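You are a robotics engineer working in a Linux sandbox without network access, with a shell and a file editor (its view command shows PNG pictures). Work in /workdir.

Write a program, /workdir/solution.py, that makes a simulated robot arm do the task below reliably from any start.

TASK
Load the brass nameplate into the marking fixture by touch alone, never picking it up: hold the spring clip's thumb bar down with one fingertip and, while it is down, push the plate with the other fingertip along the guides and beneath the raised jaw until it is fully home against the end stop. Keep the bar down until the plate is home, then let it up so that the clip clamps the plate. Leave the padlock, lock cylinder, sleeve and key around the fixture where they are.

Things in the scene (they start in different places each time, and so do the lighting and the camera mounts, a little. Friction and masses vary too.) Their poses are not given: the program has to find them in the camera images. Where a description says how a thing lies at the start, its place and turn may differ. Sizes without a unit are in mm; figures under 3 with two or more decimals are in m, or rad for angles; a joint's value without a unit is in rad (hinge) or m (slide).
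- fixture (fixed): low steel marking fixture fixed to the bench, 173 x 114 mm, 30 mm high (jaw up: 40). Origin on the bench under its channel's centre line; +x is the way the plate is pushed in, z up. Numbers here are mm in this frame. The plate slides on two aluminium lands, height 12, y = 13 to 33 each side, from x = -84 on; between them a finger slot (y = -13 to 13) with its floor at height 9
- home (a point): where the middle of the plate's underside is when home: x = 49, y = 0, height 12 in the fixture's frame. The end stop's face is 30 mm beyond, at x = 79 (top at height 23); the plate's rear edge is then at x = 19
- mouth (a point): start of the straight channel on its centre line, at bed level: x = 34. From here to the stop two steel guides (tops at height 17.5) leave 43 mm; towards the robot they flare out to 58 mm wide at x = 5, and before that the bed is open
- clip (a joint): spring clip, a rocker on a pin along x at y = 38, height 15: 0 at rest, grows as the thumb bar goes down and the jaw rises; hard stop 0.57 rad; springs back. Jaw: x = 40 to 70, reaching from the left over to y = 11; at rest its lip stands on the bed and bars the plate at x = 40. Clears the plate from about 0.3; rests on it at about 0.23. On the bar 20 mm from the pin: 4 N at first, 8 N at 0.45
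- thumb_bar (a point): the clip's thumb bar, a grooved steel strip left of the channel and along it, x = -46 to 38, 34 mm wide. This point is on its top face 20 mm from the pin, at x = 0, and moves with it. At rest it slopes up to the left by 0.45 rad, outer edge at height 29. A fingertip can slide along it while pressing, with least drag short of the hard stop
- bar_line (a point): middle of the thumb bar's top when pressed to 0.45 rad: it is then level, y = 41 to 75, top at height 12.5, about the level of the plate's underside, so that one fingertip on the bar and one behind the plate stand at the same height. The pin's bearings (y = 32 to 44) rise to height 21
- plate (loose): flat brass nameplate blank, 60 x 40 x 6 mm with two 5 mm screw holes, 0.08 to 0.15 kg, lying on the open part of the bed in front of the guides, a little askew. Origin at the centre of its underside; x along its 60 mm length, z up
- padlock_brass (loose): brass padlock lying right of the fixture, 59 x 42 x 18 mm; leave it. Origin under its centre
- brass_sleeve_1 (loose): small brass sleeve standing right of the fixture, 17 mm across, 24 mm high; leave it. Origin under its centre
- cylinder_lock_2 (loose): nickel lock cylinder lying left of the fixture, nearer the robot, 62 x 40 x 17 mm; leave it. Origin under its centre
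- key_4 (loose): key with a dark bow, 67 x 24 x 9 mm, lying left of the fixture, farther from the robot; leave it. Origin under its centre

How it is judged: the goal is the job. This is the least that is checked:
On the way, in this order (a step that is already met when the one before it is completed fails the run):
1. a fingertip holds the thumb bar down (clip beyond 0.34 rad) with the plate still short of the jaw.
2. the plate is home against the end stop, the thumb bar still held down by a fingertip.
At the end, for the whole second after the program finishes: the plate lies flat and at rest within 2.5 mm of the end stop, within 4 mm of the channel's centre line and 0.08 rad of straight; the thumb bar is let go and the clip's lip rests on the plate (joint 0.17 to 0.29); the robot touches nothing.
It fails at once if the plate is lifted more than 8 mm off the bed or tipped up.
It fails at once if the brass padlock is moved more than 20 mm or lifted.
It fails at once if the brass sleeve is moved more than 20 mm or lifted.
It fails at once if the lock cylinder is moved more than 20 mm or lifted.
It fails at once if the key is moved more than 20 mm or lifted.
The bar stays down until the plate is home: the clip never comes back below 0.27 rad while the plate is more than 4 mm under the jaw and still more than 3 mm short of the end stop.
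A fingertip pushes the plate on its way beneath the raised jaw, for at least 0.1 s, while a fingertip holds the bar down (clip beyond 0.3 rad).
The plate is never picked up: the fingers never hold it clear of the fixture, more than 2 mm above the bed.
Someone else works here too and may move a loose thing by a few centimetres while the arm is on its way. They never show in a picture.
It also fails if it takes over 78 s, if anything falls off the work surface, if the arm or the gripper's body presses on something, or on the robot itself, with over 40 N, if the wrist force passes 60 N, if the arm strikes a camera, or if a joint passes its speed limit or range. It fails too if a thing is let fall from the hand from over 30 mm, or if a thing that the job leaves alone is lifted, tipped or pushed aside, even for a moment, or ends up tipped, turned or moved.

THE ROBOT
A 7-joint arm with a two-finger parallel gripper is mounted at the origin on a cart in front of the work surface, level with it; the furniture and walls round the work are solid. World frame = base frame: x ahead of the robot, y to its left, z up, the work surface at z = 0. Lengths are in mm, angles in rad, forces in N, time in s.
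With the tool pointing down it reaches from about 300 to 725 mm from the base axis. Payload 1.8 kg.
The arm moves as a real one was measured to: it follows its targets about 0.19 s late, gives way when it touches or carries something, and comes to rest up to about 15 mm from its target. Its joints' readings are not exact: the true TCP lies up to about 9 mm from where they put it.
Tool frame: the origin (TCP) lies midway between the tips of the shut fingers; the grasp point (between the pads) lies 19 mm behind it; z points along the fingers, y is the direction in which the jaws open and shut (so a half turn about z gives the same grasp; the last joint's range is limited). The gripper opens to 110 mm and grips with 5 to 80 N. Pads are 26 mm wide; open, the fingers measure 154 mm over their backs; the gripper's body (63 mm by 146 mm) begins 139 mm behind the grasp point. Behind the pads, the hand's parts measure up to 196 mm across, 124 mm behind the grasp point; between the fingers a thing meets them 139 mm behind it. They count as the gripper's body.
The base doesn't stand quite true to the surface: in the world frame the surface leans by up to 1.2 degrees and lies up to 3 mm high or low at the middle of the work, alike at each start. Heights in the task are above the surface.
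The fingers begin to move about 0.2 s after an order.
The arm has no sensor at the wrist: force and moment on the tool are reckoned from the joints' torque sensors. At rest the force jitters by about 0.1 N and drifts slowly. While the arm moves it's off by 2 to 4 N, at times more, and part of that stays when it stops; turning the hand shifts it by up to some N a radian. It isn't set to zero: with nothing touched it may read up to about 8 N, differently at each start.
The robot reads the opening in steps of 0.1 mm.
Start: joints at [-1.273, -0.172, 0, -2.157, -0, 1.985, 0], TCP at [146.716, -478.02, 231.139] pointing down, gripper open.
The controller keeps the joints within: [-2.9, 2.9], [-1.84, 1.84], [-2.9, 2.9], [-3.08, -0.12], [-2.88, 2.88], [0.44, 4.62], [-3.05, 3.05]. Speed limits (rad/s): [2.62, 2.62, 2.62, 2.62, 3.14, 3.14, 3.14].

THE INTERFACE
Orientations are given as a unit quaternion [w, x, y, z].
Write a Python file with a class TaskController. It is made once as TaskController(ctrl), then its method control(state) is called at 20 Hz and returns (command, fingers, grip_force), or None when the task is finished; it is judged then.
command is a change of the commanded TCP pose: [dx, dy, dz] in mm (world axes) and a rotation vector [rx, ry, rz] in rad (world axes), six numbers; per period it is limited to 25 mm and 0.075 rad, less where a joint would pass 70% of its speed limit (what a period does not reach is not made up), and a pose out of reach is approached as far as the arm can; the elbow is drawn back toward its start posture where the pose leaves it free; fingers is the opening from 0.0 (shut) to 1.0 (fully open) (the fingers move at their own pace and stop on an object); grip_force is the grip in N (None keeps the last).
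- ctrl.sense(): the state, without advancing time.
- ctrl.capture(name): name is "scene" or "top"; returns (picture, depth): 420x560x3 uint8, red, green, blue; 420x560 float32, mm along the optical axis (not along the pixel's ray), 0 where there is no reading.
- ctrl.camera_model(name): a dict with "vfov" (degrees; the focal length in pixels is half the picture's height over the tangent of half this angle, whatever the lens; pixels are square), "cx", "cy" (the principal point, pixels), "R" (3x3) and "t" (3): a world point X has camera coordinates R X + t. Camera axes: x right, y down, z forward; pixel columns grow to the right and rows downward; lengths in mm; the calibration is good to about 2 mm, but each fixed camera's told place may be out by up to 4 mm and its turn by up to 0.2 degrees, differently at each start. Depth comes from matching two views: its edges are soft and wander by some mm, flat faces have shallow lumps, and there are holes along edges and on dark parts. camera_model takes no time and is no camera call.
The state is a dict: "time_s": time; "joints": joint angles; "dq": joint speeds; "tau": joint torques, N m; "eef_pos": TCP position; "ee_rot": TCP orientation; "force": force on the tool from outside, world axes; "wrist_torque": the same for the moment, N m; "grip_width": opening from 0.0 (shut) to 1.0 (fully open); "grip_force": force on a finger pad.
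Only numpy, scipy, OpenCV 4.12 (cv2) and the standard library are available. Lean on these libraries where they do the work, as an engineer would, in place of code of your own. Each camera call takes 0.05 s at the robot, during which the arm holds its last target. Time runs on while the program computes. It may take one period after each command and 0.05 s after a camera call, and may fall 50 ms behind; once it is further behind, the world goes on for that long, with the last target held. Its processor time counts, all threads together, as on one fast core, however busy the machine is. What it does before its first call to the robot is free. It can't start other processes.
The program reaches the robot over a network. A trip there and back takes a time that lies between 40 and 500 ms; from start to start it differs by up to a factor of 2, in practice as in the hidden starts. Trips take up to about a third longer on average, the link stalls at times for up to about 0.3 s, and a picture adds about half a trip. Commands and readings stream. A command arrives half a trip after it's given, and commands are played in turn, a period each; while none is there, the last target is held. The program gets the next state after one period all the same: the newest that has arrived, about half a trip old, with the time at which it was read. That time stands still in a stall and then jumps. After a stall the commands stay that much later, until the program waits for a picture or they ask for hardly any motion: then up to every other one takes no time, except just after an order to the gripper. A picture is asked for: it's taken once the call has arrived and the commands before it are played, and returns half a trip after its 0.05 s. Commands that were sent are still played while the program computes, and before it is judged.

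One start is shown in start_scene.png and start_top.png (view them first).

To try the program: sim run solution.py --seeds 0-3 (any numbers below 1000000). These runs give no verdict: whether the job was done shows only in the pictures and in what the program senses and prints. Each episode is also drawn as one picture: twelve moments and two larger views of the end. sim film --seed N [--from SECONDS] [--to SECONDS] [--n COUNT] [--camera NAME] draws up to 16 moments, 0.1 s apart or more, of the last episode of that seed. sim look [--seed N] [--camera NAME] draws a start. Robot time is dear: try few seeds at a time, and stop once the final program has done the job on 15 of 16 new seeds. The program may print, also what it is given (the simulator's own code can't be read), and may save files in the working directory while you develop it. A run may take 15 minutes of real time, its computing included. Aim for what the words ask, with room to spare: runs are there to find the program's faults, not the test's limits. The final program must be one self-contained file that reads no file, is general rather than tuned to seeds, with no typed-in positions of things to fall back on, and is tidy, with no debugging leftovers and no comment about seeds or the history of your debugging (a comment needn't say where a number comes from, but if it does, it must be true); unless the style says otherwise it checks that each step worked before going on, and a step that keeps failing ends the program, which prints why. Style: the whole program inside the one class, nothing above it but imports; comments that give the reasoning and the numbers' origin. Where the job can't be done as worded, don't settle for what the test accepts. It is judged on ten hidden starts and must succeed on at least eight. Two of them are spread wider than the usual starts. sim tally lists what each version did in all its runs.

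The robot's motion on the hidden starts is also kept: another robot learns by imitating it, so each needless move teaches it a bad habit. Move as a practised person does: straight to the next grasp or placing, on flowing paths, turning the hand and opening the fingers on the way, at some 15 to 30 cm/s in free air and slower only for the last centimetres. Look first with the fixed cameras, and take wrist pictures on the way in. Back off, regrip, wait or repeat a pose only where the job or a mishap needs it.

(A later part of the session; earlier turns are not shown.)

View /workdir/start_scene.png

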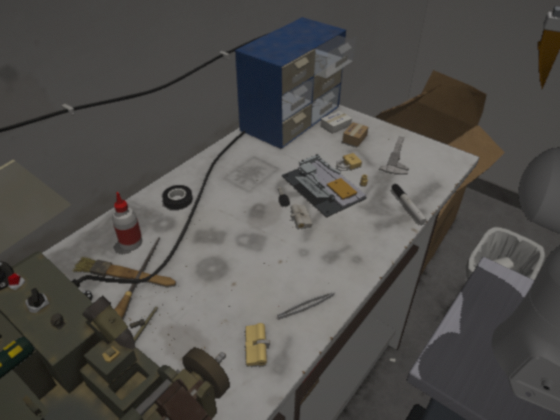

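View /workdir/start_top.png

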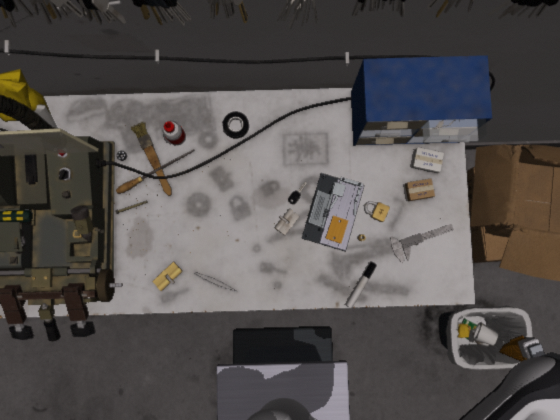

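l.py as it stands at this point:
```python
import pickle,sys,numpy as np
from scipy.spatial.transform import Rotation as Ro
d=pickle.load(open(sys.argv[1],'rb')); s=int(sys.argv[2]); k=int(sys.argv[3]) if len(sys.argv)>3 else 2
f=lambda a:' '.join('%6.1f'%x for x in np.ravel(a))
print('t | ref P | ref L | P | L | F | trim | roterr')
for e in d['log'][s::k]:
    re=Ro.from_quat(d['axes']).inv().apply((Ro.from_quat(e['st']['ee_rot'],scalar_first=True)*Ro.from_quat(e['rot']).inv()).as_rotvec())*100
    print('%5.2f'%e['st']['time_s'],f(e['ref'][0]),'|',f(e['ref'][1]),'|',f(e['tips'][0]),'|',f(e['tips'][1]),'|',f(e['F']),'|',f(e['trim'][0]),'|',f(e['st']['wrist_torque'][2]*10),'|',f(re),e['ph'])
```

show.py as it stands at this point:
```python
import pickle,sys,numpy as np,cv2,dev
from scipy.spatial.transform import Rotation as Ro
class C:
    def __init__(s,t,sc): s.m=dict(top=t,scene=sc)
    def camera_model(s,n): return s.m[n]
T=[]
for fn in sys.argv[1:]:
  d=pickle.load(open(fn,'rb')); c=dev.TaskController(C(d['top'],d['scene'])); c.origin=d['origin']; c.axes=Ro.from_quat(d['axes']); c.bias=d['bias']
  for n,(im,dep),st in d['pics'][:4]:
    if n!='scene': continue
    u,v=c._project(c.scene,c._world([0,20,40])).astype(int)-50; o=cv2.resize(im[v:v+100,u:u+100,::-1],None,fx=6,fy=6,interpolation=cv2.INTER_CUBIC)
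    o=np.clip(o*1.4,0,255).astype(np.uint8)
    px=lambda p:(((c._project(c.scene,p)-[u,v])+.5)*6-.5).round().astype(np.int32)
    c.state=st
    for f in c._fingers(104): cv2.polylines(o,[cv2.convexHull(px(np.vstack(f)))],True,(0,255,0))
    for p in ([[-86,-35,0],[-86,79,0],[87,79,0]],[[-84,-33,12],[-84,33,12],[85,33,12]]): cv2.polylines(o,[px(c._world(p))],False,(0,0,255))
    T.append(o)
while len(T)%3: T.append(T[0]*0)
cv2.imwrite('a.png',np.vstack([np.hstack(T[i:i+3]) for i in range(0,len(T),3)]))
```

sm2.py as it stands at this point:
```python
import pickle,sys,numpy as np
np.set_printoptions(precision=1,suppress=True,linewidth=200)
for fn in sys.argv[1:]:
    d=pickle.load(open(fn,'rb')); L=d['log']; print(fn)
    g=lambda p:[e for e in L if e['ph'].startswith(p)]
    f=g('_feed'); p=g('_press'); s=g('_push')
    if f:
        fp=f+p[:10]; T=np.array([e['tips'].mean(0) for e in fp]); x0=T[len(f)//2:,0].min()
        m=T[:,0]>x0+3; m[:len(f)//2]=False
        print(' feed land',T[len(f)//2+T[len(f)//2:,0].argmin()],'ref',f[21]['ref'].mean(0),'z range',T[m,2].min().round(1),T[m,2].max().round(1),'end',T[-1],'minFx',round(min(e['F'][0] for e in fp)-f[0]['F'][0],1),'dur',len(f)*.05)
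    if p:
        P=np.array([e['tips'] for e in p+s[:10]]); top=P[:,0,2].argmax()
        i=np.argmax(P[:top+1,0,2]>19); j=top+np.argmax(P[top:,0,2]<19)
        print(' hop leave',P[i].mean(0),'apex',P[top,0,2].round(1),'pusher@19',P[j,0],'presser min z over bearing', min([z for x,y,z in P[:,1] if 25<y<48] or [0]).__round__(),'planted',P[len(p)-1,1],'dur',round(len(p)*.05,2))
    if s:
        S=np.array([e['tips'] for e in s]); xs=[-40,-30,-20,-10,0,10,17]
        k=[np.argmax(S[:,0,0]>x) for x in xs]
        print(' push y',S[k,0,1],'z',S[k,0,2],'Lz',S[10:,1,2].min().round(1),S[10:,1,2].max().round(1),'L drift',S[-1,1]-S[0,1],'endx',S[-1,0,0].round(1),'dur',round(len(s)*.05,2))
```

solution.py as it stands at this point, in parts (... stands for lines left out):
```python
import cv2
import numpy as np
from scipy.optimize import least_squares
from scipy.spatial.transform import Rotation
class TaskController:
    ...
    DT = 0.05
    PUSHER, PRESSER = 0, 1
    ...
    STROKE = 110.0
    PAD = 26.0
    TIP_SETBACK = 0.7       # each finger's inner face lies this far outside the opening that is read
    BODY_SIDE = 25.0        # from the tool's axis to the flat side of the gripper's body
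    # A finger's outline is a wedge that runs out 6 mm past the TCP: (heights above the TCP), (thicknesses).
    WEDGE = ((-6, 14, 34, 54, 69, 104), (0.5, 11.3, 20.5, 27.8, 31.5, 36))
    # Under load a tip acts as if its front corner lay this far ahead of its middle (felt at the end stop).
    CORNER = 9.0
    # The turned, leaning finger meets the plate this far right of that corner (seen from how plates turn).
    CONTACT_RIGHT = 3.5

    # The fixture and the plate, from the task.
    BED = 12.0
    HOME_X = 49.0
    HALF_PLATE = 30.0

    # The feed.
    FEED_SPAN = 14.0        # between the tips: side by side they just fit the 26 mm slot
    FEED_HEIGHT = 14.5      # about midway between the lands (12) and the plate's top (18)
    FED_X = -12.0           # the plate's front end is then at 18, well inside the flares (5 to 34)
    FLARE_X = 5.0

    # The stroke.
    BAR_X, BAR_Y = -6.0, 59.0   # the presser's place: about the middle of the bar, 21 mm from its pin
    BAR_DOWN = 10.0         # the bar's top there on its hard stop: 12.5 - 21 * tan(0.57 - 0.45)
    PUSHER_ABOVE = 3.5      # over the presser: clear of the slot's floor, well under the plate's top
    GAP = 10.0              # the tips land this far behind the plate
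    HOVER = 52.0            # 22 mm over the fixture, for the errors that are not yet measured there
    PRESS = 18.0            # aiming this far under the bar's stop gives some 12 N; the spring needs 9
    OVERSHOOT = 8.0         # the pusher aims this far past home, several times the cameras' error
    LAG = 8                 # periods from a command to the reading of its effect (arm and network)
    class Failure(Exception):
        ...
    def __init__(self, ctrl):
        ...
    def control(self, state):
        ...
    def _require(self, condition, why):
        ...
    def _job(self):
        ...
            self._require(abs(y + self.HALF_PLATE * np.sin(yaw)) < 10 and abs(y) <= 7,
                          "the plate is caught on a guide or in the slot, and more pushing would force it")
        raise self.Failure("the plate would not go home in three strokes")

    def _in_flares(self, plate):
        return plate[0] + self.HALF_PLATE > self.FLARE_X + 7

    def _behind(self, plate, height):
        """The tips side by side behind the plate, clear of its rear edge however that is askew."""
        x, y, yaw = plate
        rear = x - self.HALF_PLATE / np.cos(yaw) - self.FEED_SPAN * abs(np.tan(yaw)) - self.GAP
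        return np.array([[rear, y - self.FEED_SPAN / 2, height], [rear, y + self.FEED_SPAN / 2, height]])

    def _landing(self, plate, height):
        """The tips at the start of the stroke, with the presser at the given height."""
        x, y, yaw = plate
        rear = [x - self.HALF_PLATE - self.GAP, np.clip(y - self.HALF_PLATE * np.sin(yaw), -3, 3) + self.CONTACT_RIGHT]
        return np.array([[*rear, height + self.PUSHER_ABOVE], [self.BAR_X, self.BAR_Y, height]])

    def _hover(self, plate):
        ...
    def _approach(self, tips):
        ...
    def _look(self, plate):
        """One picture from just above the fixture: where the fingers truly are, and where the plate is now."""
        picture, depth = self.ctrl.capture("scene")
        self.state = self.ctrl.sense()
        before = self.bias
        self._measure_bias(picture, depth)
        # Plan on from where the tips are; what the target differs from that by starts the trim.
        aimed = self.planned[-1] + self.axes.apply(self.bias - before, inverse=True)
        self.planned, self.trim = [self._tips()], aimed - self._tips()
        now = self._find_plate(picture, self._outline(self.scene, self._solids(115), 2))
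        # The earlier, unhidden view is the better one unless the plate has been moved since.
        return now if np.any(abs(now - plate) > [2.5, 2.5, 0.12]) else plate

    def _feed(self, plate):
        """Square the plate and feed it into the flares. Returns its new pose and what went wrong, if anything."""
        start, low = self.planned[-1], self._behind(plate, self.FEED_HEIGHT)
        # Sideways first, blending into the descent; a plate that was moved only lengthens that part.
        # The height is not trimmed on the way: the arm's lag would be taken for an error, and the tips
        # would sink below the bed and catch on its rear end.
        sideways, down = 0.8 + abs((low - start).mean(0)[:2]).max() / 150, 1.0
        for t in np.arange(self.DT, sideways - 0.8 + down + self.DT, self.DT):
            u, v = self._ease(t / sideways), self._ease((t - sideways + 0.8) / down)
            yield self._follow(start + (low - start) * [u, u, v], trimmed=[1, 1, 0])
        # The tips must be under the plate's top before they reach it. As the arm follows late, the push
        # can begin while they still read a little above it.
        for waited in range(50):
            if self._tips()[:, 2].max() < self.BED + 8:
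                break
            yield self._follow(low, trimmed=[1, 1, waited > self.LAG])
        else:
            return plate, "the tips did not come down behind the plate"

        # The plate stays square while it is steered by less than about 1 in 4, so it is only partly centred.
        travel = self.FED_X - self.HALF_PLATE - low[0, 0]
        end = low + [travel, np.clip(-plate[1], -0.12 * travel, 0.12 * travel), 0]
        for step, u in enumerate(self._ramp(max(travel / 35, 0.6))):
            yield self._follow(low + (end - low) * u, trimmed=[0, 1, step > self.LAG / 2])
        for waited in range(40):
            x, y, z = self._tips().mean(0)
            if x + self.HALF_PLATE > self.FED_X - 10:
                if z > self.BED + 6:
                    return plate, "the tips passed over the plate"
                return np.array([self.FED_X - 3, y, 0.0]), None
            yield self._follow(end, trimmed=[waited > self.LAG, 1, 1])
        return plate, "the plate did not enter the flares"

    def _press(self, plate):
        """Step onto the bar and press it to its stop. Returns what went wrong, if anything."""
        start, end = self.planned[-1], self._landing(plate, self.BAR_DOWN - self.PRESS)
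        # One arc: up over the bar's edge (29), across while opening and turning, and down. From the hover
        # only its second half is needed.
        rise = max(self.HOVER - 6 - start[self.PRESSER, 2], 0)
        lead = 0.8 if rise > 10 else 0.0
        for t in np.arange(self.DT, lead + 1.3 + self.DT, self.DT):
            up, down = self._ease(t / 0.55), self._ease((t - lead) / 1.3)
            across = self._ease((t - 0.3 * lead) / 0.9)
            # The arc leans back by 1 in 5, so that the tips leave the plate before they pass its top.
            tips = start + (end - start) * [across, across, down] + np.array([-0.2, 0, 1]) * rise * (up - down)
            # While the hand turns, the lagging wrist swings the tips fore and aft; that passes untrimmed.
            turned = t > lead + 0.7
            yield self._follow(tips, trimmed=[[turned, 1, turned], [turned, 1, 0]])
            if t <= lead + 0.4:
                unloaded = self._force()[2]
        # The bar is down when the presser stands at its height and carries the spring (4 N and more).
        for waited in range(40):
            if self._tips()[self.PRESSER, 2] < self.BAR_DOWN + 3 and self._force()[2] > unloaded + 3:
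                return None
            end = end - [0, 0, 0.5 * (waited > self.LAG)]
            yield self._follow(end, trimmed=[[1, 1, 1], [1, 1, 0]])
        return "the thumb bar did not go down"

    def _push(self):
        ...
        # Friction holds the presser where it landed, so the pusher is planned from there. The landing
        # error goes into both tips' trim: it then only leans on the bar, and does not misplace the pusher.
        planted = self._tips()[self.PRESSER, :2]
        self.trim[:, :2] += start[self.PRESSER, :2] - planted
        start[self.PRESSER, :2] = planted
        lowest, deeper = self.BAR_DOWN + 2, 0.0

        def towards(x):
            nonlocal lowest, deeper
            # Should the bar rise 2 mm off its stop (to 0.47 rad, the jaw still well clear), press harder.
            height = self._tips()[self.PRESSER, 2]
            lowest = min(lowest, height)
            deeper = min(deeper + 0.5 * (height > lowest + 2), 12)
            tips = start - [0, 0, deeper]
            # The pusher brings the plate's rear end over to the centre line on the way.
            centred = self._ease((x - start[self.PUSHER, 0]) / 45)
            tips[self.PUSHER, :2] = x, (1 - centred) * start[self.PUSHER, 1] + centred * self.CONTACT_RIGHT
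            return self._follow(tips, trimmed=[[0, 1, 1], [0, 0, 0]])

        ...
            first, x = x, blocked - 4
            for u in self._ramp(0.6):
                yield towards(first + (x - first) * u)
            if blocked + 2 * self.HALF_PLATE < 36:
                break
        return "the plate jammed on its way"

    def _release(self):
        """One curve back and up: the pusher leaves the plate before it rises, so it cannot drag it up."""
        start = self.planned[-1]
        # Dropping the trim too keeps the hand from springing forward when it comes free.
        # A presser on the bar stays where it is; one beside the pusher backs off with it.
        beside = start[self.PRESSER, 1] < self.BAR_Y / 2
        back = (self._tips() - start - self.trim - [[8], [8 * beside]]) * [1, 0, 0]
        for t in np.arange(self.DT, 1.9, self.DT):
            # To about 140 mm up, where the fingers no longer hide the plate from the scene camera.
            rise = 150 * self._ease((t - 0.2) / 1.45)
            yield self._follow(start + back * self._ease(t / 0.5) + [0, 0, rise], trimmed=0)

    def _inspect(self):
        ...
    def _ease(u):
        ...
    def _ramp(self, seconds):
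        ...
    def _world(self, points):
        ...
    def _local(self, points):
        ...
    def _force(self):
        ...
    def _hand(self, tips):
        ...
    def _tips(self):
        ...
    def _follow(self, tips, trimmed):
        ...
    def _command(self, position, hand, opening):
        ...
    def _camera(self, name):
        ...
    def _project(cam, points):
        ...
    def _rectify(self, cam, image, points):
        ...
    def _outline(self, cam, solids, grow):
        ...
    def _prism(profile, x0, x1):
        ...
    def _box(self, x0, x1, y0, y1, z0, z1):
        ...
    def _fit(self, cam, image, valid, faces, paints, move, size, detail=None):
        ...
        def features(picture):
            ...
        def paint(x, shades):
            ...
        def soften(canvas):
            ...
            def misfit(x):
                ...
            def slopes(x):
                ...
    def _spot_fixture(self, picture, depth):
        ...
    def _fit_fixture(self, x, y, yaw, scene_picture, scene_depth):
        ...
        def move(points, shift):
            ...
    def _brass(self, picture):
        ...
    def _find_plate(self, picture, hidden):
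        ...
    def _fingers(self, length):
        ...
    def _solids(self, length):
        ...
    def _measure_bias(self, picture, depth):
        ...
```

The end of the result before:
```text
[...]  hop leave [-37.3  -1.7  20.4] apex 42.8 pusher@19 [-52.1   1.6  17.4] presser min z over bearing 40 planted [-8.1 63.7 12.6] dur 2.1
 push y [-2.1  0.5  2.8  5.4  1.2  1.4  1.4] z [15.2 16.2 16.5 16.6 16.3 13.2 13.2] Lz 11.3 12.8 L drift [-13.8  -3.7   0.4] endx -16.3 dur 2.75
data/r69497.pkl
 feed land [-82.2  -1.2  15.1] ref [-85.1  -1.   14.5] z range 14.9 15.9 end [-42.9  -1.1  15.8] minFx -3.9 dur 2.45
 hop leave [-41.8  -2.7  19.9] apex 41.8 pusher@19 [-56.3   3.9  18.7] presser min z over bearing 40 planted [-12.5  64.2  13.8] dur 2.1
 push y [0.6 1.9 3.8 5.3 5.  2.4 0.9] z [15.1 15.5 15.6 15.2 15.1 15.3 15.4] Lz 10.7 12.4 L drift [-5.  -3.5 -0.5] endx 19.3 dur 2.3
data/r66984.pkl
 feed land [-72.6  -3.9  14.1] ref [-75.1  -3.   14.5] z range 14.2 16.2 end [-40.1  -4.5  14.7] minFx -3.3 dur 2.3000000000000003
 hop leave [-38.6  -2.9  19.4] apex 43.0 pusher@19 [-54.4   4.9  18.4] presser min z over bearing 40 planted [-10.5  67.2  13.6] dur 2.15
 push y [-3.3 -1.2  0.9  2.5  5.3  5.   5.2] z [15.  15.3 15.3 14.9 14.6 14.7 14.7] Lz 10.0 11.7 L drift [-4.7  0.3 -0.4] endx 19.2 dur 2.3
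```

```bash
cd /workdir && python3 l.py data/r72101.pkl 80 2 2>/dev/null| head -66 | cut -c1-185; python3 show.py data/r72101.pkl; cat trk.py
```

View /workdir/a.png

```text
t | ref P | ref L | P | L | F | trim | roterr
 5.24  -74.6   -9.0   21.0 |  -74.5    5.0   21.0 |  -81.4   -7.3   45.9 |  -77.5    5.5   46.0 |    0.3   -0.9   -0.7 |    4.6   -2.6   -1.3 |    0.3 |    0.4    1.4  -30.5 _feed
 5.33  -74.5   -9.0   17.0 |  -74.5    5.0   17.0 |  -79.8   -6.8   39.9 |  -77.0    6.5   40.0 |    0.1    0.1   -0.1 |    4.9   -3.0   -1.3 |   -0.1 |    0.5    1.2  -21.9 _feed
 5.43  -74.5   -9.0   14.8 |  -74.5    5.0   14.8 |  -78.1   -6.2   32.9 |  -76.4    7.3   33.0 |   -0.4    0.0   -1.3 |    5.1   -3.4   -1.3 |    0.4 |    0.6    1.0  -13.3 _feed
 5.54  -74.5   -9.0   14.5 |  -74.5    5.0   14.5 |  -76.7   -6.0   25.9 |  -75.9    7.9   26.0 |   -0.6   -1.0   -1.6 |    5.2   -3.9   -1.3 |    1.4 |    0.7    1.0   -6.8 _feed
 5.63  -74.5   -9.0   14.5 |  -74.5    5.0   14.5 |  -76.1   -6.1   20.8 |  -75.7    7.9   21.0 |   -0.6    1.0   -0.7 |    5.4   -4.4   -1.3 |   -0.3 |    0.9    1.0   -4.2 _feed
 5.72  -73.4   -8.9   14.5 |  -73.4    5.1   14.5 |  -76.0   -6.8   17.1 |  -75.7    7.3   17.3 |    0.5    0.8   -2.8 |    5.4   -4.7   -1.3 |   -0.9 |    1.0    1.1   -3.0 _feed
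 5.83  -70.4   -8.7   14.5 |  -70.4    5.3   14.5 |  -75.8   -8.3   14.9 |  -75.7    5.9   15.1 |    0.4    1.0   -0.9 |    5.4   -4.9   -1.3 |   -1.0 |    0.9    1.2   -2.3 _feed
 5.93  -66.1   -8.5   14.5 |  -66.1    5.5   14.5 |  -75.2   -9.5   14.9 |  -75.1    4.7   15.0 |    0.3    0.8   -0.6 |    5.4   -4.9   -1.3 |   -0.9 |    0.7    1.2   -1.9 _feed
 6.03  -61.0   -8.2   14.5 |  -61.0    5.8   14.5 |  -74.1  -10.5   15.4 |  -74.1    3.7   15.5 |    0.3    1.5   -1.5 |    5.4   -4.7   -1.4 |   -1.4 |    0.4    1.1   -1.7 _feed
 6.12  -55.6   -7.8   14.5 |  -55.6    6.2   14.5 |  -72.2  -11.5   16.0 |  -72.2    2.6   16.0 |   -1.3    0.9   -1.7 |    5.4   -4.4   -1.7 |   -0.2 |    0.2    0.8   -1.6 _feed
 6.23  -50.4   -7.5   14.5 |  -50.4    6.5   14.5 |  -68.5  -12.2   16.5 |  -68.5    1.9   16.5 |   -1.7    0.4   -1.9 |    5.4   -3.9   -1.9 |    0.6 |   -0.1    0.4   -1.4 _feed
 6.33  -46.1   -7.3   14.5 |  -46.1    6.7   14.5 |  -63.5  -12.3   16.6 |  -63.5    1.8   16.6 |   -2.9    0.0   -1.8 |    5.4   -3.3   -2.3 |    1.0 |   -0.2    0.0   -1.3 _feed
 6.42  -43.1   -7.1   14.5 |  -43.1    6.9   14.5 |  -58.9  -12.3   16.3 |  -58.9    1.8   16.3 |   -3.6    0.1    0.8 |    5.4   -2.7   -2.5 |    1.0 |   -0.4   -0.3   -1.2 _feed
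 6.53  -42.0   -7.0   14.5 |  -42.0    7.0   14.5 |  -53.0  -12.1   16.3 |  -53.1    2.0   16.3 |   -3.1    0.7    1.2 |    5.4   -2.1   -2.8 |    0.3 |   -0.5   -0.8   -1.0 _feed
 6.63  -42.5   -7.0   17.2 |  -42.5    7.0   17.2 |  -48.2  -11.8   16.3 |  -48.3    2.4   16.2 |   -1.7    1.0    1.4 |    5.4   -1.5   -2.8 |   -0.8 |   -0.7   -1.0   -0.8 _press
 6.72  -43.9   -7.0   24.0 |  -43.9    7.0   24.0 |  -44.7  -11.5   16.1 |  -44.8    2.6   16.0 |   -2.9    0.7    0.8 |    5.4   -0.8   -2.8 |    0.1 |   -0.8   -1.0   -0.7 _press
 6.83  -45.7   -6.9   32.4 |  -45.1    7.7   32.4 |  -41.1  -11.2   15.5 |  -41.3    2.9   15.4 |   -2.6    0.8    0.8 |    5.4   -0.2   -2.8 |   -0.1 |   -0.9   -1.2    3.8 _press
 6.93  -48.2   -6.4   40.2 |  -44.1   11.3   40.2 |  -40.2  -11.2   15.3 |  -40.3    2.9   15.2 |   -2.8    0.6   -0.2 |    5.4    0.4   -2.8 |    0.3 |   -1.2   -1.3   22.5 _press
 7.03  -50.8   -5.5   45.3 |  -40.9   17.5   45.3 |  -38.8  -11.0   16.3 |  -39.0    3.1   16.2 |   -1.0    0.4   -2.3 |    5.4    1.0   -2.8 |   -0.0 |   -1.6   -2.2   40.9 _press
 7.14  -52.9   -4.4   46.0 |  -35.6   25.3   46.0 |  -37.6   -9.5   18.8 |  -37.5    4.6   18.7 |   -2.4   -1.1   -2.3 |    5.4    1.5   -2.8 |    2.6 |   -1.6   -3.2   51.3 _press
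 7.23  -55.0   -3.1   46.0 |  -29.7   33.9   46.0 |  -37.8   -8.1   23.1 |  -36.5    6.6   23.0 |   -0.7   -0.9   -3.3 |    5.4    1.7   -2.8 |    1.2 |   -1.7   -4.1   51.2 _press
 7.33  -57.1   -1.9   46.0 |  -23.8   42.3   46.0 |  -37.7   -7.5   29.6 |  -34.0   10.1   29.6 |   -0.0   -0.4   -0.6 |    5.4    1.9   -2.8 |    0.2 |   -2.2   -4.9   43.7 _press
 7.43  -58.9   -0.8   45.1 |  -18.5   49.9   45.1 |  -38.1   -6.8   35.6 |  -30.3   16.0   35.7 |    0.6   -1.6   -0.0 |    5.4    2.0   -2.8 |    0.3 |   -2.6   -5.5   34.1 _press
 7.53  -60.1    0.0   42.8 |  -14.2   55.6   42.6 |  -39.8   -5.9   39.1 |  -26.2   23.8   39.2 |   -1.3   -2.1   -2.1 |    5.4    2.3   -2.8 |    2.1 |   -2.6   -5.5   25.8 _press
 7.63  -60.4    0.5   39.2 |  -11.7   58.7   38.7 |  -43.1   -4.8   41.2 |  -22.6   32.9   41.4 |    0.1   -1.4   -2.3 |    5.4    2.5   -2.8 |    0.4 |   -2.1   -5.2   19.5 _press
 7.73  -59.9    0.5   34.6 |  -10.9   59.0   33.8 |  -46.7   -3.5   42.6 |  -19.0   42.1   42.9 |    0.7   -1.7   -1.7 |    5.4    2.7   -2.8 |   -0.2 |   -1.3   -4.6   14.9 _press
 7.83  -59.2    0.5   29.3 |  -10.2   59.0   28.2 |  -49.0   -2.6   42.6 |  -15.2   49.6   43.0 |    0.2   -2.5   -1.0 |    5.4    2.8   -2.8 |    0.7 |   -0.5   -4.2   12.1 _press
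 7.93  -58.5    0.5   23.7 |   -9.5   59.0   22.1 |  -50.4   -2.1   40.4 |  -10.8   56.5   40.8 |    1.4   -2.8   -0.6 |    5.4    2.9   -2.8 |   -0.3 |    0.1   -3.9   10.1 _press
 8.02  -57.8    0.5   17.8 |   -8.8   59.0   15.9 |  -51.0   -2.0   37.2 |   -8.8   59.5   37.3 |    1.3   -1.9   -0.6 |    5.0    3.0   -2.8 |   -0.4 |    0.6   -3.8    9.4 _press
 8.13  -57.1    0.5   12.2 |   -8.1   59.0    9.8 |  -51.8   -1.2   31.4 |   -8.4   61.4   31.2 |    2.2   -0.0    1.0 |    4.2    3.0   -2.7 |   -2.2 |    1.1   -3.3    8.9 _press
 8.23  -56.4    0.5    6.9 |   -7.4   59.0    4.2 |  -51.7   -0.1   27.2 |   -8.1   62.5   26.7 |   -0.2   -1.7    3.0 |    3.4    2.8   -2.6 |    0.6 |    1.6   -3.1    8.7 _press
 8.32  -55.9    0.5    2.3 |   -6.9   59.0   -0.7 |  -51.8    0.7   24.1 |   -8.2   63.3   23.4 |   -1.4   -1.5    3.1 |    2.8    2.5   -2.5 |    1.6 |    2.0   -3.0    8.6 _press
 8.43  -55.4    0.5   -1.3 |   -6.4   59.0   -4.6 |  -51.9    1.3   20.7 |   -8.2   63.8   19.7 |   -0.4   -1.4    4.7 |    2.3    2.1   -2.3 |    0.6 |    2.3   -2.9    8.4 _press
 8.53  -55.1    0.5   -3.6 |   -6.1   59.0   -7.1 |  -52.1    1.6   17.4 |   -8.2   63.9   16.1 |   -1.1   -1.8    4.8 |    1.9    1.7   -2.2 |    1.6 |    2.6   -2.6    8.2 _press
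 8.63  -55.0    0.5   -4.5 |   -6.0   59.0   -8.0 |  -52.1    1.5   14.1 |   -8.1   63.7   12.6 |   -1.2   -2.2    6.2 |    1.6    1.3   -2.0 |    1.9 |    2.7   -2.4    7.9 _press
 8.73  -54.4    0.5   -4.5 |   -7.8   63.6   -8.0 |  -51.9    1.5   13.5 |   -7.8   63.6   11.8 |   -2.7   -2.5   10.5 |    3.4   -3.5   -1.8 |    2.6 |    2.9   -1.8    1.4 _push
 8.83  -52.7    0.5   -4.5 |   -7.8   63.6   -8.0 |  -52.1    1.5   13.5 |   -7.8   63.7   11.6 |   -1.8   -2.7   10.9 |    3.4   -3.7   -1.6 |    2.1 |    3.2   -1.6   -0.6 _push
 8.93  -50.0    0.6   -4.5 |   -7.8   63.6   -8.0 |  -52.0    1.3   13.6 |   -7.8   63.5   11.6 |   -2.3   -1.8   10.0 |    3.4   -3.8   -1.4 |    1.5 |    3.6   -1.4   -3.5 _push
 9.03  -46.5    0.8   -4.5 |   -7.8   63.6   -8.0 |  -51.3    0.6   13.8 |   -7.9   63.8   11.5 |   -3.2   -1.9   11.4 |    3.4   -3.8   -1.2 |    1.9 |    3.8   -1.1   -5.7 _push
 9.13  -42.2    1.1   -4.5 |   -7.8   63.6   -8.0 |  -50.7   -1.6   14.3 |   -7.7   63.8   11.4 |   -3.6   -2.8   11.1 |    3.4   -3.6   -1.1 |    2.9 |    3.7   -0.6   -8.5 _push
 9.23  -37.3    1.5   -4.5 |   -7.8   63.6   -8.0 |  -48.8   -2.4   14.5 |   -7.7   63.6   11.3 |   -2.8   -1.8   12.4 |    3.4   -3.2   -1.0 |    1.9 |    4.0   -0.1  -11.8 _push
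 9.32  -31.9    2.1   -4.5 |   -7.8   63.6   -8.0 |  -46.1   -2.6   14.7 |   -7.5   63.5   11.3 |   -2.9   -1.5   11.3 |    3.4   -2.7   -1.0 |    2.0 |    4.2    0.4  -15.7 _push
 9.43  -26.1    2.6   -4.5 |   -7.8   63.6   -8.0 |  -42.0   -2.4   15.0 |   -7.4   63.5   11.4 |   -1.5   -1.4   11.3 |    3.4   -2.2   -1.0 |    0.6 |    4.1    0.9  -19.3 _push
 9.54  -20.1    3.1   -4.5 |   -7.8   63.6   -8.0 |  -37.2   -1.6   15.4 |   -7.3   63.5   11.5 |   -2.8   -0.6   11.6 |    3.4   -1.8   -1.1 |    1.0 |    3.7    1.4  -23.0 _push
 9.63  -14.0    3.4   -4.5 |   -7.8   63.6   -8.0 |  -32.7   -0.6   15.8 |   -7.3   63.5   11.6 |   -1.5   -0.8    9.7 |    3.4   -1.4   -1.2 |    0.3 |    3.2    2.1  -27.7 _push
 9.72   -7.9    3.5   -4.5 |   -7.8   63.6   -8.0 |  -27.8    0.5   16.2 |   -7.3   63.7   11.8 |   -0.4   -1.7    8.8 |    3.4   -1.2   -1.3 |    0.5 |    2.4    2.9  -31.9 _push
 9.83   -1.9    3.5   -4.5 |   -7.8   63.6   -8.0 |  -21.1    2.3   16.4 |   -6.9   63.8   11.9 |   -0.8   -0.3   10.5 |    3.4   -1.1   -1.5 |   -0.1 |    1.2    3.4  -33.6 _push
 9.93    3.9    3.5   -4.5 |   -7.8   63.6   -8.0 |  -14.6    4.0   16.7 |   -6.4   64.1   12.0 |   -1.3    0.8    9.5 |    3.4   -1.1   -1.6 |   -0.9 |    0.1    3.7  -34.2 _push
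10.03    9.3    3.5   -4.5 |   -7.8   63.6   -8.0 |   -8.4    5.4   16.6 |   -6.2   64.4   11.9 |   -4.4    0.9   11.7 |    3.4   -1.4   -1.8 |   -3.1 |   -1.0    4.0  -33.0 _push
10.10   14.2    3.5   -4.5 |   -7.8   63.6   -8.0 |   -6.4    5.8   16.4 |   -7.6   64.2   11.8 |   -5.7    1.6   14.6 |    3.4   -1.7   -2.0 |  -10.2 |   -1.9    4.4  -34.5 _push
10.21   18.5    3.5   -4.5 |   -7.8   63.6   -8.0 |   -5.6    5.4   16.4 |  -12.1   63.3   11.9 |   -6.4    3.0   15.2 |    3.4   -2.0   -2.1 |  -14.0 |   -2.6    4.9  -31.5 _push
10.32   16.1    3.5   -4.5 |   -7.8   63.6   -8.0 |   -4.7    4.6   16.4 |  -17.1   62.3   12.2 |   -8.7    1.4   16.9 |    3.4   -2.2   -2.2 |  -13.2 |   -2.4    5.2  -17.8 _push
10.43   10.2    3.5   -4.5 |   -7.8   63.6   -8.0 |   -3.2    3.4   16.3 |  -21.0   61.3   12.4 |  -10.6    2.2   15.3 |    3.4   -2.2   -2.3 |  -13.8 |   -1.6    5.2   -0.3 _push
10.53    2.8    3.5   -4.5 |   -7.8   63.6   -8.0 |   -1.3    2.3   16.3 |  -23.4   60.5   12.7 |  -11.4    1.1   16.2 |    3.4   -2.1   -2.3 |  -12.2 |   -0.5    4.4   17.8 _push
10.62   -4.1    3.5   -4.5 |   -7.8   63.6   -8.0 |    0.5    1.2   16.3 |  -23.7   60.5   12.8 |  -10.8    1.3   15.8 |    3.4   -1.8   -2.3 |  -10.5 |    0.4    3.2   31.9 _push
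10.73   -8.4    3.5   -4.5 |   -7.8   63.6   -8.0 |    0.2    0.9   16.4 |  -23.1   60.3   12.7 |   -9.2    3.7   15.1 |    3.4   -1.4   -2.3 |   -8.4 |    0.6    2.4   38.0 _push
10.82   -8.8    3.5   -4.5 |   -7.8   63.6   -8.0 |   -1.7    1.7   16.2 |  -21.7   60.8   12.4 |   -8.7    1.7   13.1 |    3.4   -1.1   -2.4 |   -0.7 |    0.4    1.9   33.9 _push
10.93   -8.7    3.5   -4.5 |   -7.8   63.6   -8.0 |   -7.5    1.8   15.6 |  -21.9   60.4   11.9 |   -6.9    1.6   17.5 |    3.4   -0.8   -2.4 |   -0.6 |    0.3    2.0   25.2 _push
11.03   -8.6    3.5   -4.5 |   -7.8   63.6   -8.0 |  -12.4    1.8   15.9 |  -21.8   60.1   12.2 |   -5.6    0.9   13.3 |    3.4   -0.6   -2.4 |   -0.3 |    0.2    2.1   17.0 _push
11.12   -8.4    3.5   -4.5 |   -7.8   63.6   -8.0 |  -14.8    2.0   15.8 |  -21.7   60.0   12.1 |   -7.4    1.7   15.1 |    3.4   -0.3   -2.5 |   -0.1 |    0.1    2.2   12.4 _push
11.23   -8.2    3.5   -4.5 |   -7.8   63.6   -8.0 |  -15.9    2.2   15.8 |  -21.6   59.9   12.1 |   -6.9    1.0   15.1 |    3.4   -0.1   -2.5 |    0.3 |    0.0    2.2   10.2 _push
11.33   -8.1    3.5   -4.5 |   -7.8   63.6   -8.0 |  -16.2    2.5   15.8 |  -21.6   59.9   12.1 |   -7.2    1.3   15.2 |    3.4    0.0   -2.6 |    0.1 |   -0.1    2.2    9.4 _push
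11.44   -8.7    3.5   -4.5 |   -8.3   63.6   -8.0 |  -16.3    2.7   15.8 |  -21.6   59.9   12.0 |   -7.6    1.8   15.7 |    3.4    0.1   -2.6 |   -0.3 |   -0.1    2.2    9.4 _release
11.53  -12.4    3.5   -4.5 |  -11.5   63.6   -8.0 |  -16.4    2.9   15.8 |  -21.6   59.9   12.0 |   -7.4    1.9   16.0 |    3.4    0.1   -2.6 |   -0.3 |   -0.1    2.1   10.2 _release
11.63  -17.9    3.5   -4.0 |  -16.3   63.6   -7.5 |  -16.4    3.1   15.8 |  -21.6   59.9   12.0 |   -7.7    1.5   16.2 |    3.4    0.1   -2.6 |   -0.0 |   -0.1    2.0   11.5 _release
import pickle,sys,numpy as np,cv2,dev,subprocess
from scipy.spatial.transform import Rotation as Ro
from scipy.optimize import least_squares
class C:
    def __init__(s,t,sc): s.m=dict(top=t,scene=sc)
    def camera_model(s,n): return s.m[n]
def frames(seed,a,b):
    f=subprocess.run(f'sim film --seed {seed} --from {a:.2f} --to {b:.2f} --n 4 --camera scene',shell=True,capture_output=True,text=True).stdout.split()[1]
    im=cv2.imread(f)[...,::-1]; return [cv2.resize(im[y:y+450,x:x+600],(560,420),interpolation=cv2.INTER_AREA) for y in(0,450) for x in(0,600)]
for arg in sys.argv[1:]:
    seed,fn=arg.split(':'); d=pickle.load(open('data/r%s.pkl'%fn,'rb')); c=dev._Base(C(d['top'],d['scene'])); c.origin=d['origin']; c.axes=Ro.from_quat(d['axes']); c.bias=d['bias']
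    L=d['log']; t=np.array([e['st']['time_s'] for e in L]); P=np.array([e['tips'] for e in L]); p=np.where([e['ph']=='_push' for e in L])[0]
    cap=d['pics'][1][1][0]; f0=frames(seed,0,.6)[0]
    u,v=c._project(c.scene,c.origin).astype(int); M=np.zeros((420,560),np.uint8); M[v-40:v+40,u-50:u+50]=1
    g=lambda a:a.mean(2).astype(np.float32)
    sh=cv2.phaseCorrelate(g(cap)[v-64:v+64,u-64:u+64],g(f0)[v-64:v+64,u-64:u+64],cv2.createHanningWindow((128,128),cv2.CV_32F))[0]
    W=np.float32([[1,0,sh[0]],[0,1,sh[1]]]); W=cv2.findTransformECC(g(cap),g(f0),W,cv2.MOTION_TRANSLATION,(3,50,1e-5),M,3)[1]
    al=lambda f:cv2.warpAffine(f,W,(560,420),flags=cv2.INTER_LINEAR|cv2.WARP_INVERSE_MAP)
    w=np.median(f0[v+30:v+60,u-30:u+30],axis=(0,1)); c.blue_gain=w[0]/w[2]
    def fine(im,hid):
        q=c._find_plate(im,hid); B=c._brass(im)
        R=Ro.from_euler('z',q[2]); faces=[c._world(R.apply(f)+[q[0],q[1],0]) for f in c._box(-30,30,-20,20,12,18)]; o=c._world([q[0],q[1],0])
        x,_=c._fit(c.scene,B*100,c._outline(c.scene,[np.vstack(faces)],3)&~hid,faces,[0]*6,lambda p,x:Ro.from_rotvec([0,0,x[2]/40]).apply(p-o)+o+c.axes.apply([x[0],x[1],0]),3)
        return q+x*[1,1,1/40]
    q0=fine(al(f0),np.zeros((420,560),bool)); print('seed',seed,'start',q0.round(2))
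    ta=t[p[np.argmax(P[p,0,0]>q0[0]-27)]]; ta=round(ta,1)
    for k,f in enumerate(frames(seed,ta,ta+.6)):
        i=np.argmin(abs(t-(ta+.2*k))); c.state=L[i]['st']; q=fine(al(f),c._outline(c.scene,c._solids(115),2))
        print('   P',P[i,0,:2].round(1),'plate',q.round(2),'rear y %.1f front y %.1f'%(q[1]-30*np.sin(q[2]),q[1]+30*np.sin(q[2])))
```

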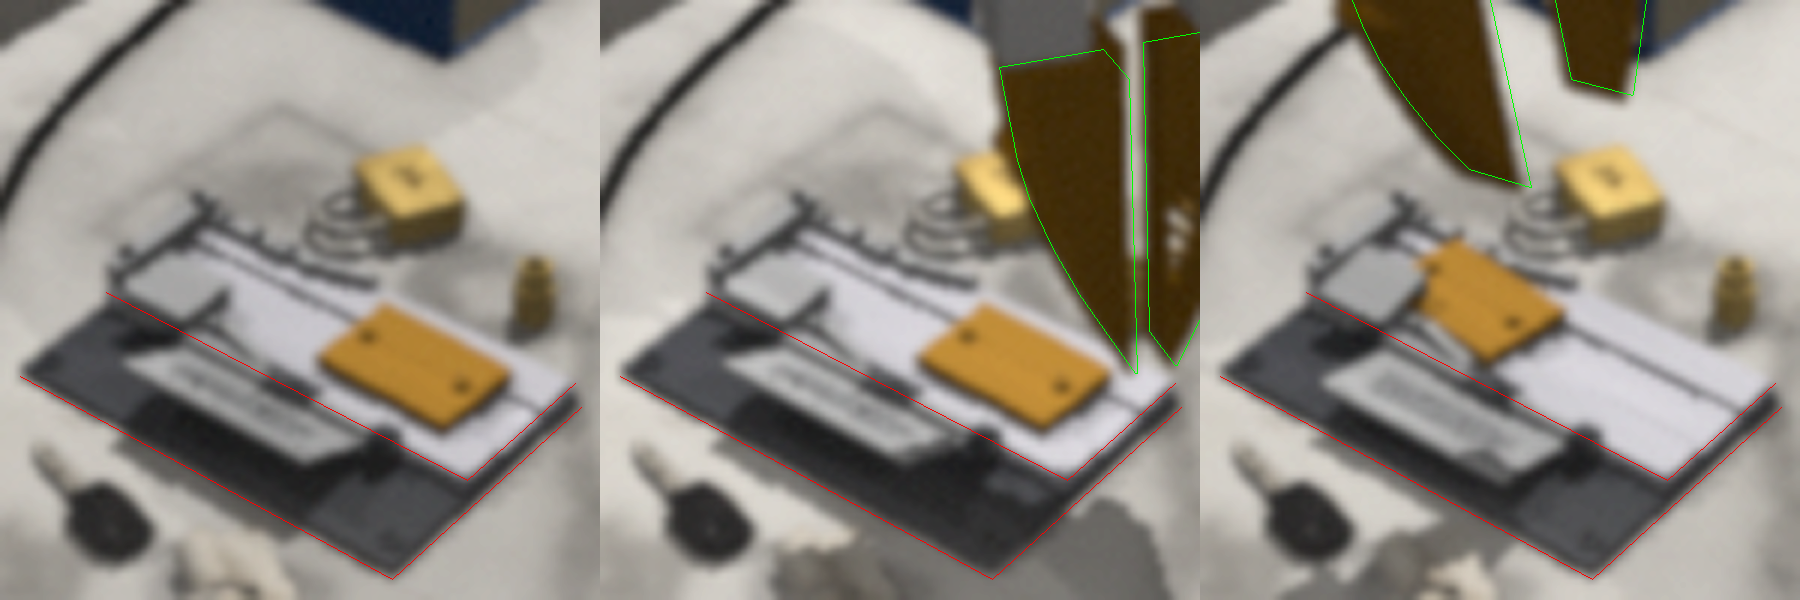

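```bash
cd /workdir && cat > yy.py <<'E'
import pickle,sys,numpy as np
np.set_printoptions(precision=1,suppress=True,linewidth=220)
for fn in sys.argv[1:]:
    d=pickle.load(open(fn,'rb')); L=d['log']; i0=[e['ph'].startswith('_feed') for e in L].index(True)
    T=np.array([e['tips'].mean(0) for e in L]); C=np.array([(e['ref']+e['trim']).mean(0) for e in L]); R=np.array([e['ref'].mean(0) for e in L])
    k=np.arange(i0,i0+56,4); print(fn)
    print('  cmd y',C[k,1]); print('  act y',T[k,1]); print('  ref y',R[k,1]); print('  off y',T[k,1]-C[np.maximum(k-7,i0),1]); print('  act x',T[k,0])
E
python3 yy.py data/r{72101,48531,69497,66984,44737,42568,46710}.pkl
```

```text
data/r72101.pkl
  cmd y [-6.1 -5.6 -4.8 -4.4 -4.8 -5.6 -6.5 -6.5 -5.5 -3.9 -2.4 -1.1  1.4  9.5]
  act y [-4.2 -4.4 -4.2 -2.3 -0.7  0.8  0.7 -1.9 -4.  -5.2 -5.1 -4.6 -4.1 -3.6]
  ref y [-4.2 -3.8 -3.  -2.3 -2.  -2.  -2.  -1.6 -1.  -0.4 -0.   0.   1.2  8.2]
  off y [ 1.9  1.7  1.8  3.2  4.   5.3  5.7  4.   2.6  1.1  0.  -1.1 -2.1 -2.8]
  act x [-81.3 -81.  -80.7 -80.4 -79.2 -76.7 -75.9 -75.5 -73.1 -66.1 -55.7 -46.4 -40.3 -38.2]
data/r48531.pkl
  cmd y [-1.5 -2.2 -3.4 -4.3 -4.6 -4.7 -5.  -4.9 -4.3 -3.3 -2.4 -2.  -1.9 -0.6]
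  act y [ 0.4  0.7  0.5 -1.1 -1.9 -1.9 -1.7 -2.3 -3.3 -3.2 -2.3 -1.5 -0.4 -0.2]
  ref y [ 0.4 -0.3 -1.4 -2.5 -3.  -3.  -3.  -2.6 -1.9 -1.1 -0.4 -0.   0.   1.3]
  off y [1.9 2.1 2.  1.4 1.8 2.5 2.9 2.4 1.8 1.6 1.8 1.6 1.9 1.7]
  act x [-89.4 -89.2 -88.8 -87.5 -86.5 -84.2 -83.1 -82.7 -80.7 -74.6 -65.6 -57.6 -47.6 -43.7]
data/r69497.pkl
  cmd y [-0.4 -1.5 -3.2 -4.5 -4.7 -4.6 -4.6 -4.6 -4.4 -4.1 -3.9 -3.8 -3.7 -3.6]
  act y [ 4.2  4.5  3.4  1.5  0.2 -0.6 -0.5 -0.8 -1.4 -1.  -0.3 -0.4 -0.5 -0.7]
  ref y [ 4.1  3.1  1.3 -0.3 -1.  -1.  -1.  -0.9 -0.7 -0.4 -0.2 -0.   0.   0. ]
  off y [4.6 4.8 3.9 3.4 3.8 4.1 4.1 3.8 3.3 3.6 4.  3.6 3.4 3.1]
  act x [-87.7 -87.4 -87.7 -87.2 -84.7 -81.6 -80.9 -82.  -82.  -80.9 -73.1 -63.3 -52.4 -46.1]
data/r66984.pkl
  cmd y [ 0.6 -0.9 -3.4 -6.  -7.4 -7.9 -8.4 -8.3 -7.4 -6.1 -4.7 -3.4 -2.2  0.4]
  act y [ 4.7  4.6  4.5  3.7  2.2 -0.1 -1.6 -2.8 -3.9 -3.8 -4.7 -4.8 -4.6 -4.5]
  ref y [ 4.6  3.1  0.5 -1.9 -3.  -3.  -3.  -2.8 -2.  -1.  -0.2  0.   0.   1.2]
  off y [ 4.1  4.   4.1  5.1  6.3  6.4  5.9  5.2  4.6  4.3  2.3  0.9 -0.2 -1.3]
  act x [-79.1 -78.9 -78.8 -78.8 -77.5 -74.5 -72.2 -72.4 -72.6 -72.1 -67.2 -55.8 -46.2 -40.5]
data/r44737.pkl
  cmd y [-3.2 -3.3 -3.6 -3.5 -3.1 -2.8 -2.9 -3.  -2.8 -2.4 -2.  -1.8 -1.9 -2.2]
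  act y [-1.5 -1.1 -1.6 -2.9 -3.2 -2.3 -1.3 -1.2 -1.6 -1.7 -1.2 -0.4  0.5  1. ]
  ref y [-1.5 -1.6 -1.8 -1.9 -2.  -2.  -2.  -1.9 -1.5 -1.  -0.5 -0.1  0.   0. ]
  off y [1.6 2.  1.6 0.5 0.3 1.  1.7 1.6 1.4 1.3 1.6 1.9 2.4 2.8]
  act x [-93.8 -93.8 -93.5 -91.7 -90.3 -88.  -86.4 -86.  -85.  -81.9 -74.8 -65.  -54.6 -46.1]
data/r42568.pkl
  cmd y [ 0.8  1.1  1.5  2.   2.3  2.2  2.   1.6  1.2  0.9  0.5  0.  -0.6 -1. ]
  act y [0.3 0.6 0.7 0.6 1.4 2.2 2.7 2.4 1.5 1.1 1.2 2.  2.8 2.8]
  ref y [0.3 0.6 1.2 1.7 2.  2.  2.  1.8 1.4 0.9 0.4 0.  0.  0.4]
  off y [-0.5 -0.2 -0.1 -0.6 -0.3  0.1  0.5  0.2 -0.4 -0.4  0.1  1.1  2.3  2.9]
  act x [-90.6 -90.6 -90.2 -87.5 -84.4 -83.2 -83.4 -83.2 -82.  -78.3 -69.5 -59.7 -48.7 -41.2]
data/r46710.pkl
  cmd y [ 1.1  1.   0.9  1.1  1.6  1.8  1.6  1.   0.2 -0.7 -1.5 -2.1 -2.2 -1.8]
  act y [3.1 3.5 3.1 1.7 1.6 2.6 3.8 3.6 3.4 3.1 2.2 1.9 1.8 1.6]
  ref y [3.1 3.  3.  3.  3.  3.  3.  2.6 1.9 1.1 0.4 0.  0.  0.4]
  off y [2.  2.4 2.  0.7 0.7 1.4 2.1 1.8 1.9 2.2 2.2 2.8 3.5 3.7]
  act x [-82.5 -82.4 -82.5 -82.9 -82.8 -82.5 -82.5 -82.4 -81.2 -77.5 -68.8 -58.5 -47.1 -39.2]
```

```bash
cd /workdir && python3 - <<'E'
s=open('solution.py').read()
def rep(a,b):
    global s
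    assert s.count(a)==1,(a,s.count(a)); s=s.replace(a,b)
rep('''    FED_X = -12.0           # the plate's front end is then at 18, well inside the flares (5 to 34)
''','''    FED_X = -6.0            # the plate's front end is then at 24: deep in the flares, well short of the jaw (40)
''')
rep("BAR_X, BAR_Y = -6.0, 59.0","BAR_X, BAR_Y = -8.0, 59.0")
rep('''    CONTACT_RIGHT = 3.5
''','''    CONTACT_RIGHT = 3.5
    ROLL = 1.5              # the turning tip rolls on the plate's edge and carries it about this far to the left
''')
rep('''        """The tips side by side behind the plate, clear of its rear edge however that is askew."""
        x, y, yaw = plate
        rear = x - self.HALF_PLATE / np.cos(yaw) - self.FEED_SPAN * abs(np.tan(yaw)) - self.GAP
        return np.array([[rear, y - self.FEED_SPAN / 2, height], [rear, y + self.FEED_SPAN / 2, height]])
''','''        """The tips side by side behind the plate, clear of its rear edge however that is askew."""
        x, y = self._rear(plate)
        x -= self.GAP + self.FEED_SPAN * abs(np.tan(plate[2]))
        return np.array([[x, y - self.FEED_SPAN / 2, height], [x, y + self.FEED_SPAN / 2, height]])
''')
rep('''    def _behind(self''','''    def _rear(self, plate):
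        """The middle of the plate's rear edge."""
        return plate[:2] - self.HALF_PLATE * np.array([np.cos(plate[2]), np.sin(plate[2])])

    def _behind(self''')
rep('''        x, y, yaw = plate
        rear = [x - self.HALF_PLATE - self.GAP, np.clip(y - self.HALF_PLATE * np.sin(yaw), -3, 3) + self.CONTACT_RIGHT]
        return np.array([[*rear, height + self.PUSHER_ABOVE], [self.BAR_X, self.BAR_Y, height]])
''','''        x, y = self._rear(plate)
        return np.array([[x - self.GAP, y + self.CONTACT_RIGHT, height + self.PUSHER_ABOVE],
                         [self.BAR_X, self.BAR_Y, height]])
''')
rep('''        self._measure_bias(picture, depth)
        # Plan''','''        if not before.any():
            self._measure_bias(picture, depth)
        # Plan''')
a=s.index("        # The plate stays square while"); b=s.index("    def _press(self")
s=s[:a]+'''        # The plate stays square while it is steered by less than about 1 in 4, which limits the centring.
        rear = self._rear(plate)
        travel = self.FED_X - self.HALF_PLATE - low[0, 0]
        end = low + [travel, np.clip(-rear[1], -0.15 * travel, 0.15 * travel), 0]
        ramp = self._ramp(max(travel / 38, 0.6))
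        for step in range(len(ramp) + 40):
            x, y, z = self._tips().mean(0)
            # The pads grip the plate's edge, so from the first touch it shares their sideways travel.
            if x < rear[0] or step == 0:
                touched = y
            # The arm is still on its way to the end when the next move is planned, so the two flow together.
            if step >= len(ramp) and x > end[0, 0] - 10:
                if z > self.BED + 6:
                    return plate, "the tips passed over the plate"
                return np.array([self.FED_X, rear[1] + y - touched, 0.0]), None
            u = ramp[min(step, len(ramp) - 1)]
            yield self._follow(low + (end - low) * u, trimmed=[step > len(ramp) + self.LAG, 1, step > self.LAG / 2])
        return plate, "the plate did not enter the flares"

'''+s[b:]
rep('''        # One arc: up over the bar's edge (29), across while opening and turning, and down. From the hover
        # only its second half is needed.
''','''        # One arc: up over the bar's edge (29), across while opening and turning, and down. From a hover
        # over the bar only its second half is needed.
''')
rep("lead = 0.8 if rise > 10 else 0.0","lead = 0.8 if np.linalg.norm((end - start)[self.PRESSER, :2]) > 20 else 0.0")
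a=s.index("        def towards(x):"); b=s.index("    def _release(self")
s=s[:a]+'''        def line(x):
            # The plate's rear end goes where the pad takes it, and 5 mm off centre it wedges in the channel.
            # So the pusher brings it to the centre line in the first 20 mm and then goes straight.
            centred = self._ease((x - start[self.PUSHER, 0] - self.GAP) / 20)
            return (1 - centred) * start[self.PUSHER, 1] + centred * (self.CONTACT_RIGHT - self.ROLL)

        def towards(x, aside=0.0):
            nonlocal lowest, deeper
            pusher, presser = self._tips()
            # Should the bar rise 2 mm off its stop (to 0.47 rad, the jaw still well clear), press harder.
            lowest = min(lowest, presser[2])
            deeper = min(deeper + 0.5 * (presser[2] > lowest + 2), 12)
            tips = start - [0, 0, deeper]
            tips[self.PUSHER, :2] = x, line(x)
            # The arm is only good to some 4 mm sideways, but the opening is exact. It keeps the pusher on
            # its line, reckoned for where the pusher will be when the order takes effect.
            soon = pusher[0] + x - self.planned[-self.LAG][self.PUSHER, 0]
            span = np.hypot(presser[0] - soon, presser[1] - line(soon) - aside)
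            along = (tips[self.PUSHER] - tips[self.PRESSER])[:2]
            self.trim[self.PUSHER, :2] = self.trim[self.PRESSER, :2] + along * (span / np.linalg.norm(along) - 1)
            return self._follow(tips, trimmed=[[0, 0, 1], [0, 0, 0]])

        x = start[self.PUSHER, 0]
        for _ in range(3):
            # 40 mm/s on average: slow enough that the plate does not coast ahead of the finger.
            first, last, stood = x, home + self.OVERSHOOT, self._tips()[self.PRESSER, 0]
            for u in self._ramp(max((last - first) / 40, 0.8)):
                x = first + (last - first) * u
                yield towards(x)
                # If the pusher is blocked early, the turning hand forces the presser back along the bar.
                pusher, presser = self._tips()[:, 0]
                if presser < stood - 4 and pusher < home - self.OVERSHOOT:
                    break
            else:
                # The end stop shows as the pusher standing still near home, well behind its plan.
                reached = []
                for _ in range(30):
                    pusher, presser_height = self._tips()[self.PUSHER, 0], self._tips()[self.PRESSER, 2]
                    reached += [pusher] * self.fresh
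                    if pusher > last:
                        return "the pusher met no end stop"
                    if len(reached) > 3 and pusher - reached[-4] < 0.5 and pusher > home - 4:
                        if self.planned[-self.LAG][self.PUSHER, 0] - pusher > 4:
                            return None if presser_height < self.BAR_DOWN + 5 else "the thumb bar came up"
                        x += 0.5
                    yield towards(x)
            # Jammed. Short of the straight channel (34) that needs a look. In it the plate is wedged
            # askew, and with the bar still down its rear end is rocked right and left under a light push.
            blocked = self._tips()[self.PUSHER, 0]
            if blocked + 2 * self.HALF_PLATE < 34:
                break
            first, x = x, min(x, blocked + 12)
            for t in np.arange(self.DT, 1.8, self.DT):
                yield towards(first + (x - first) * self._ease(t / 0.3), -5 * np.sin(2 * np.pi * min(t / 1.4, 1)))
        return "the plate jammed on its way"

'''+s[b:]
open('solution.py','w').write(s)
E
cat solution.py wrap.txt > dev.py; sim run dev.py --seeds 205,207,106 | tee o.txt; python3 sm2.py $(grep -o 'data/r.*pkl' o.txt)
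```

```text
seed 205: ran (14.56 s, 0.57 s of it while the program computed)
  peaks (forces smoothed over 0.04 s; joint_speed as a share of its limit): {'wrist_N': 19.1, 'joint_speed': 0.31}
  printed:
    0.00 plate [-41.    -3.    -0.07]
    4.59 bias [-1.29  1.88  2.06] fixture [547.47 -24.79   1.41] -0.21
    4.59 plate [-41.    -4.    -0.07]
    13.20 plate [48.    1.   -0.07]
    The plate is home under the clip, seen at x = 48, y = 1 mm.
    data/r48531.pkl
seed 207: ran (14.29 s, 0.56 s of it while the program computed)
  peaks (forces smoothed over 0.04 s; joint_speed as a share of its limit): {'wrist_N': 18.27, 'joint_speed': 0.3}
  printed:
    0.00 plate [-34.    -2.    -0.03]
    4.47 bias [-1.94 -4.46  4.18] fixture [592.64 -27.77  -0.67] 0.04
    4.47 plate [-35.  -2.   0.]
    12.93 plate [51.   -1.   -0.03]
    The plate is home under the clip, seen at x = 51, y = -1 mm.
    data/r72101.pkl
seed 106: ran (14.58 s, 0.57 s of it while the program computed)
  peaks (forces smoothed over 0.04 s; joint_speed as a share of its limit): {'wrist_N': 18.38, 'joint_speed': 0.3}
  printed:
    0.00 plate [-34.    -3.    -0.07]
    4.46 bias [0.8  3.42 4.77] fixture [ 554.1  -132.36   -0.02] -0.02
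    4.46 plate [-34.  -4.   0.]
    13.19 plate [49.  0.  0.]
    The plate is home under the clip, seen at x = 49, y = 0 mm.
    data/r66984.pkl
seed 106 drawn, picture: /workdir/pics/film_96_106.png
seed 205 drawn, picture: /workdir/pics/film_96_205.png
seed 207 drawn, picture: /workdir/pics/film_96_207.png
3 run
data/r48531.pkl
 feed land [-83.    0.4  19.2] ref [-81.9  -0.9  14.5] z range 15.3 17.1 end [-35.6   0.2  17.1] minFx -5.8 dur 2.4000000000000004
 hop leave [-32.2  -0.7  20. ] apex 40.9 pusher@19 [-44.6   5.5  17.8] presser min z over bearing 39 planted [-8.2 61.6 11.8] dur 2.1
 push y [4.  3.3 2.4 2.9 3.7 4.2 3.7] z [11.7 12.2 13.  13.1 13.3 13.  13.1] Lz 8.2 9.1 L drift [-2.7  3.3 -1.2] endx 19.6 dur 2.0
data/r72101.pkl
 feed land [-76.    2.   23.5] ref [-74.5  -1.   14.5] z range 15.0 16.6 end [-33.   -3.4  16.4] minFx -5.2 dur 2.2
 hop leave [-31.4  -1.3  20.3] apex 41.5 pusher@19 [-45.3   5.7  17.7] presser min z over bearing 39 planted [-8.7 62.7 12.8] dur 2.1
 push y [2.6 2.3 2.4 2.9 3.4 2.7 1.7] z [15.  15.9 16.3 16.3 16.1 16.1 16.3] Lz 11.5 12.6 L drift [-1.7  1.2  0.5] endx 21.1 dur 2.05
data/r66984.pkl
 feed land [-72.5  -2.1  14.3] ref [-74.9  -0.9  14.5] z range 14.2 16.2 end [-33.9  -4.   14.5] minFx -3.1 dur 2.35
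 hop leave [-32.3  -2.8  19.4] apex 41.6 pusher@19 [-47.6   8.5  17.1] presser min z over bearing 40 planted [-11.   66.4  13.9] dur 2.15
 push y [0.8 1.2 1.6 2.5 3.3 4.4 4.2] z [14.4 15.  15.  14.6 14.5 14.5 14.5] Lz 10.4 11.3 L drift [ 1.2  1.3 -0.7] endx 19.3 dur 2.0
```

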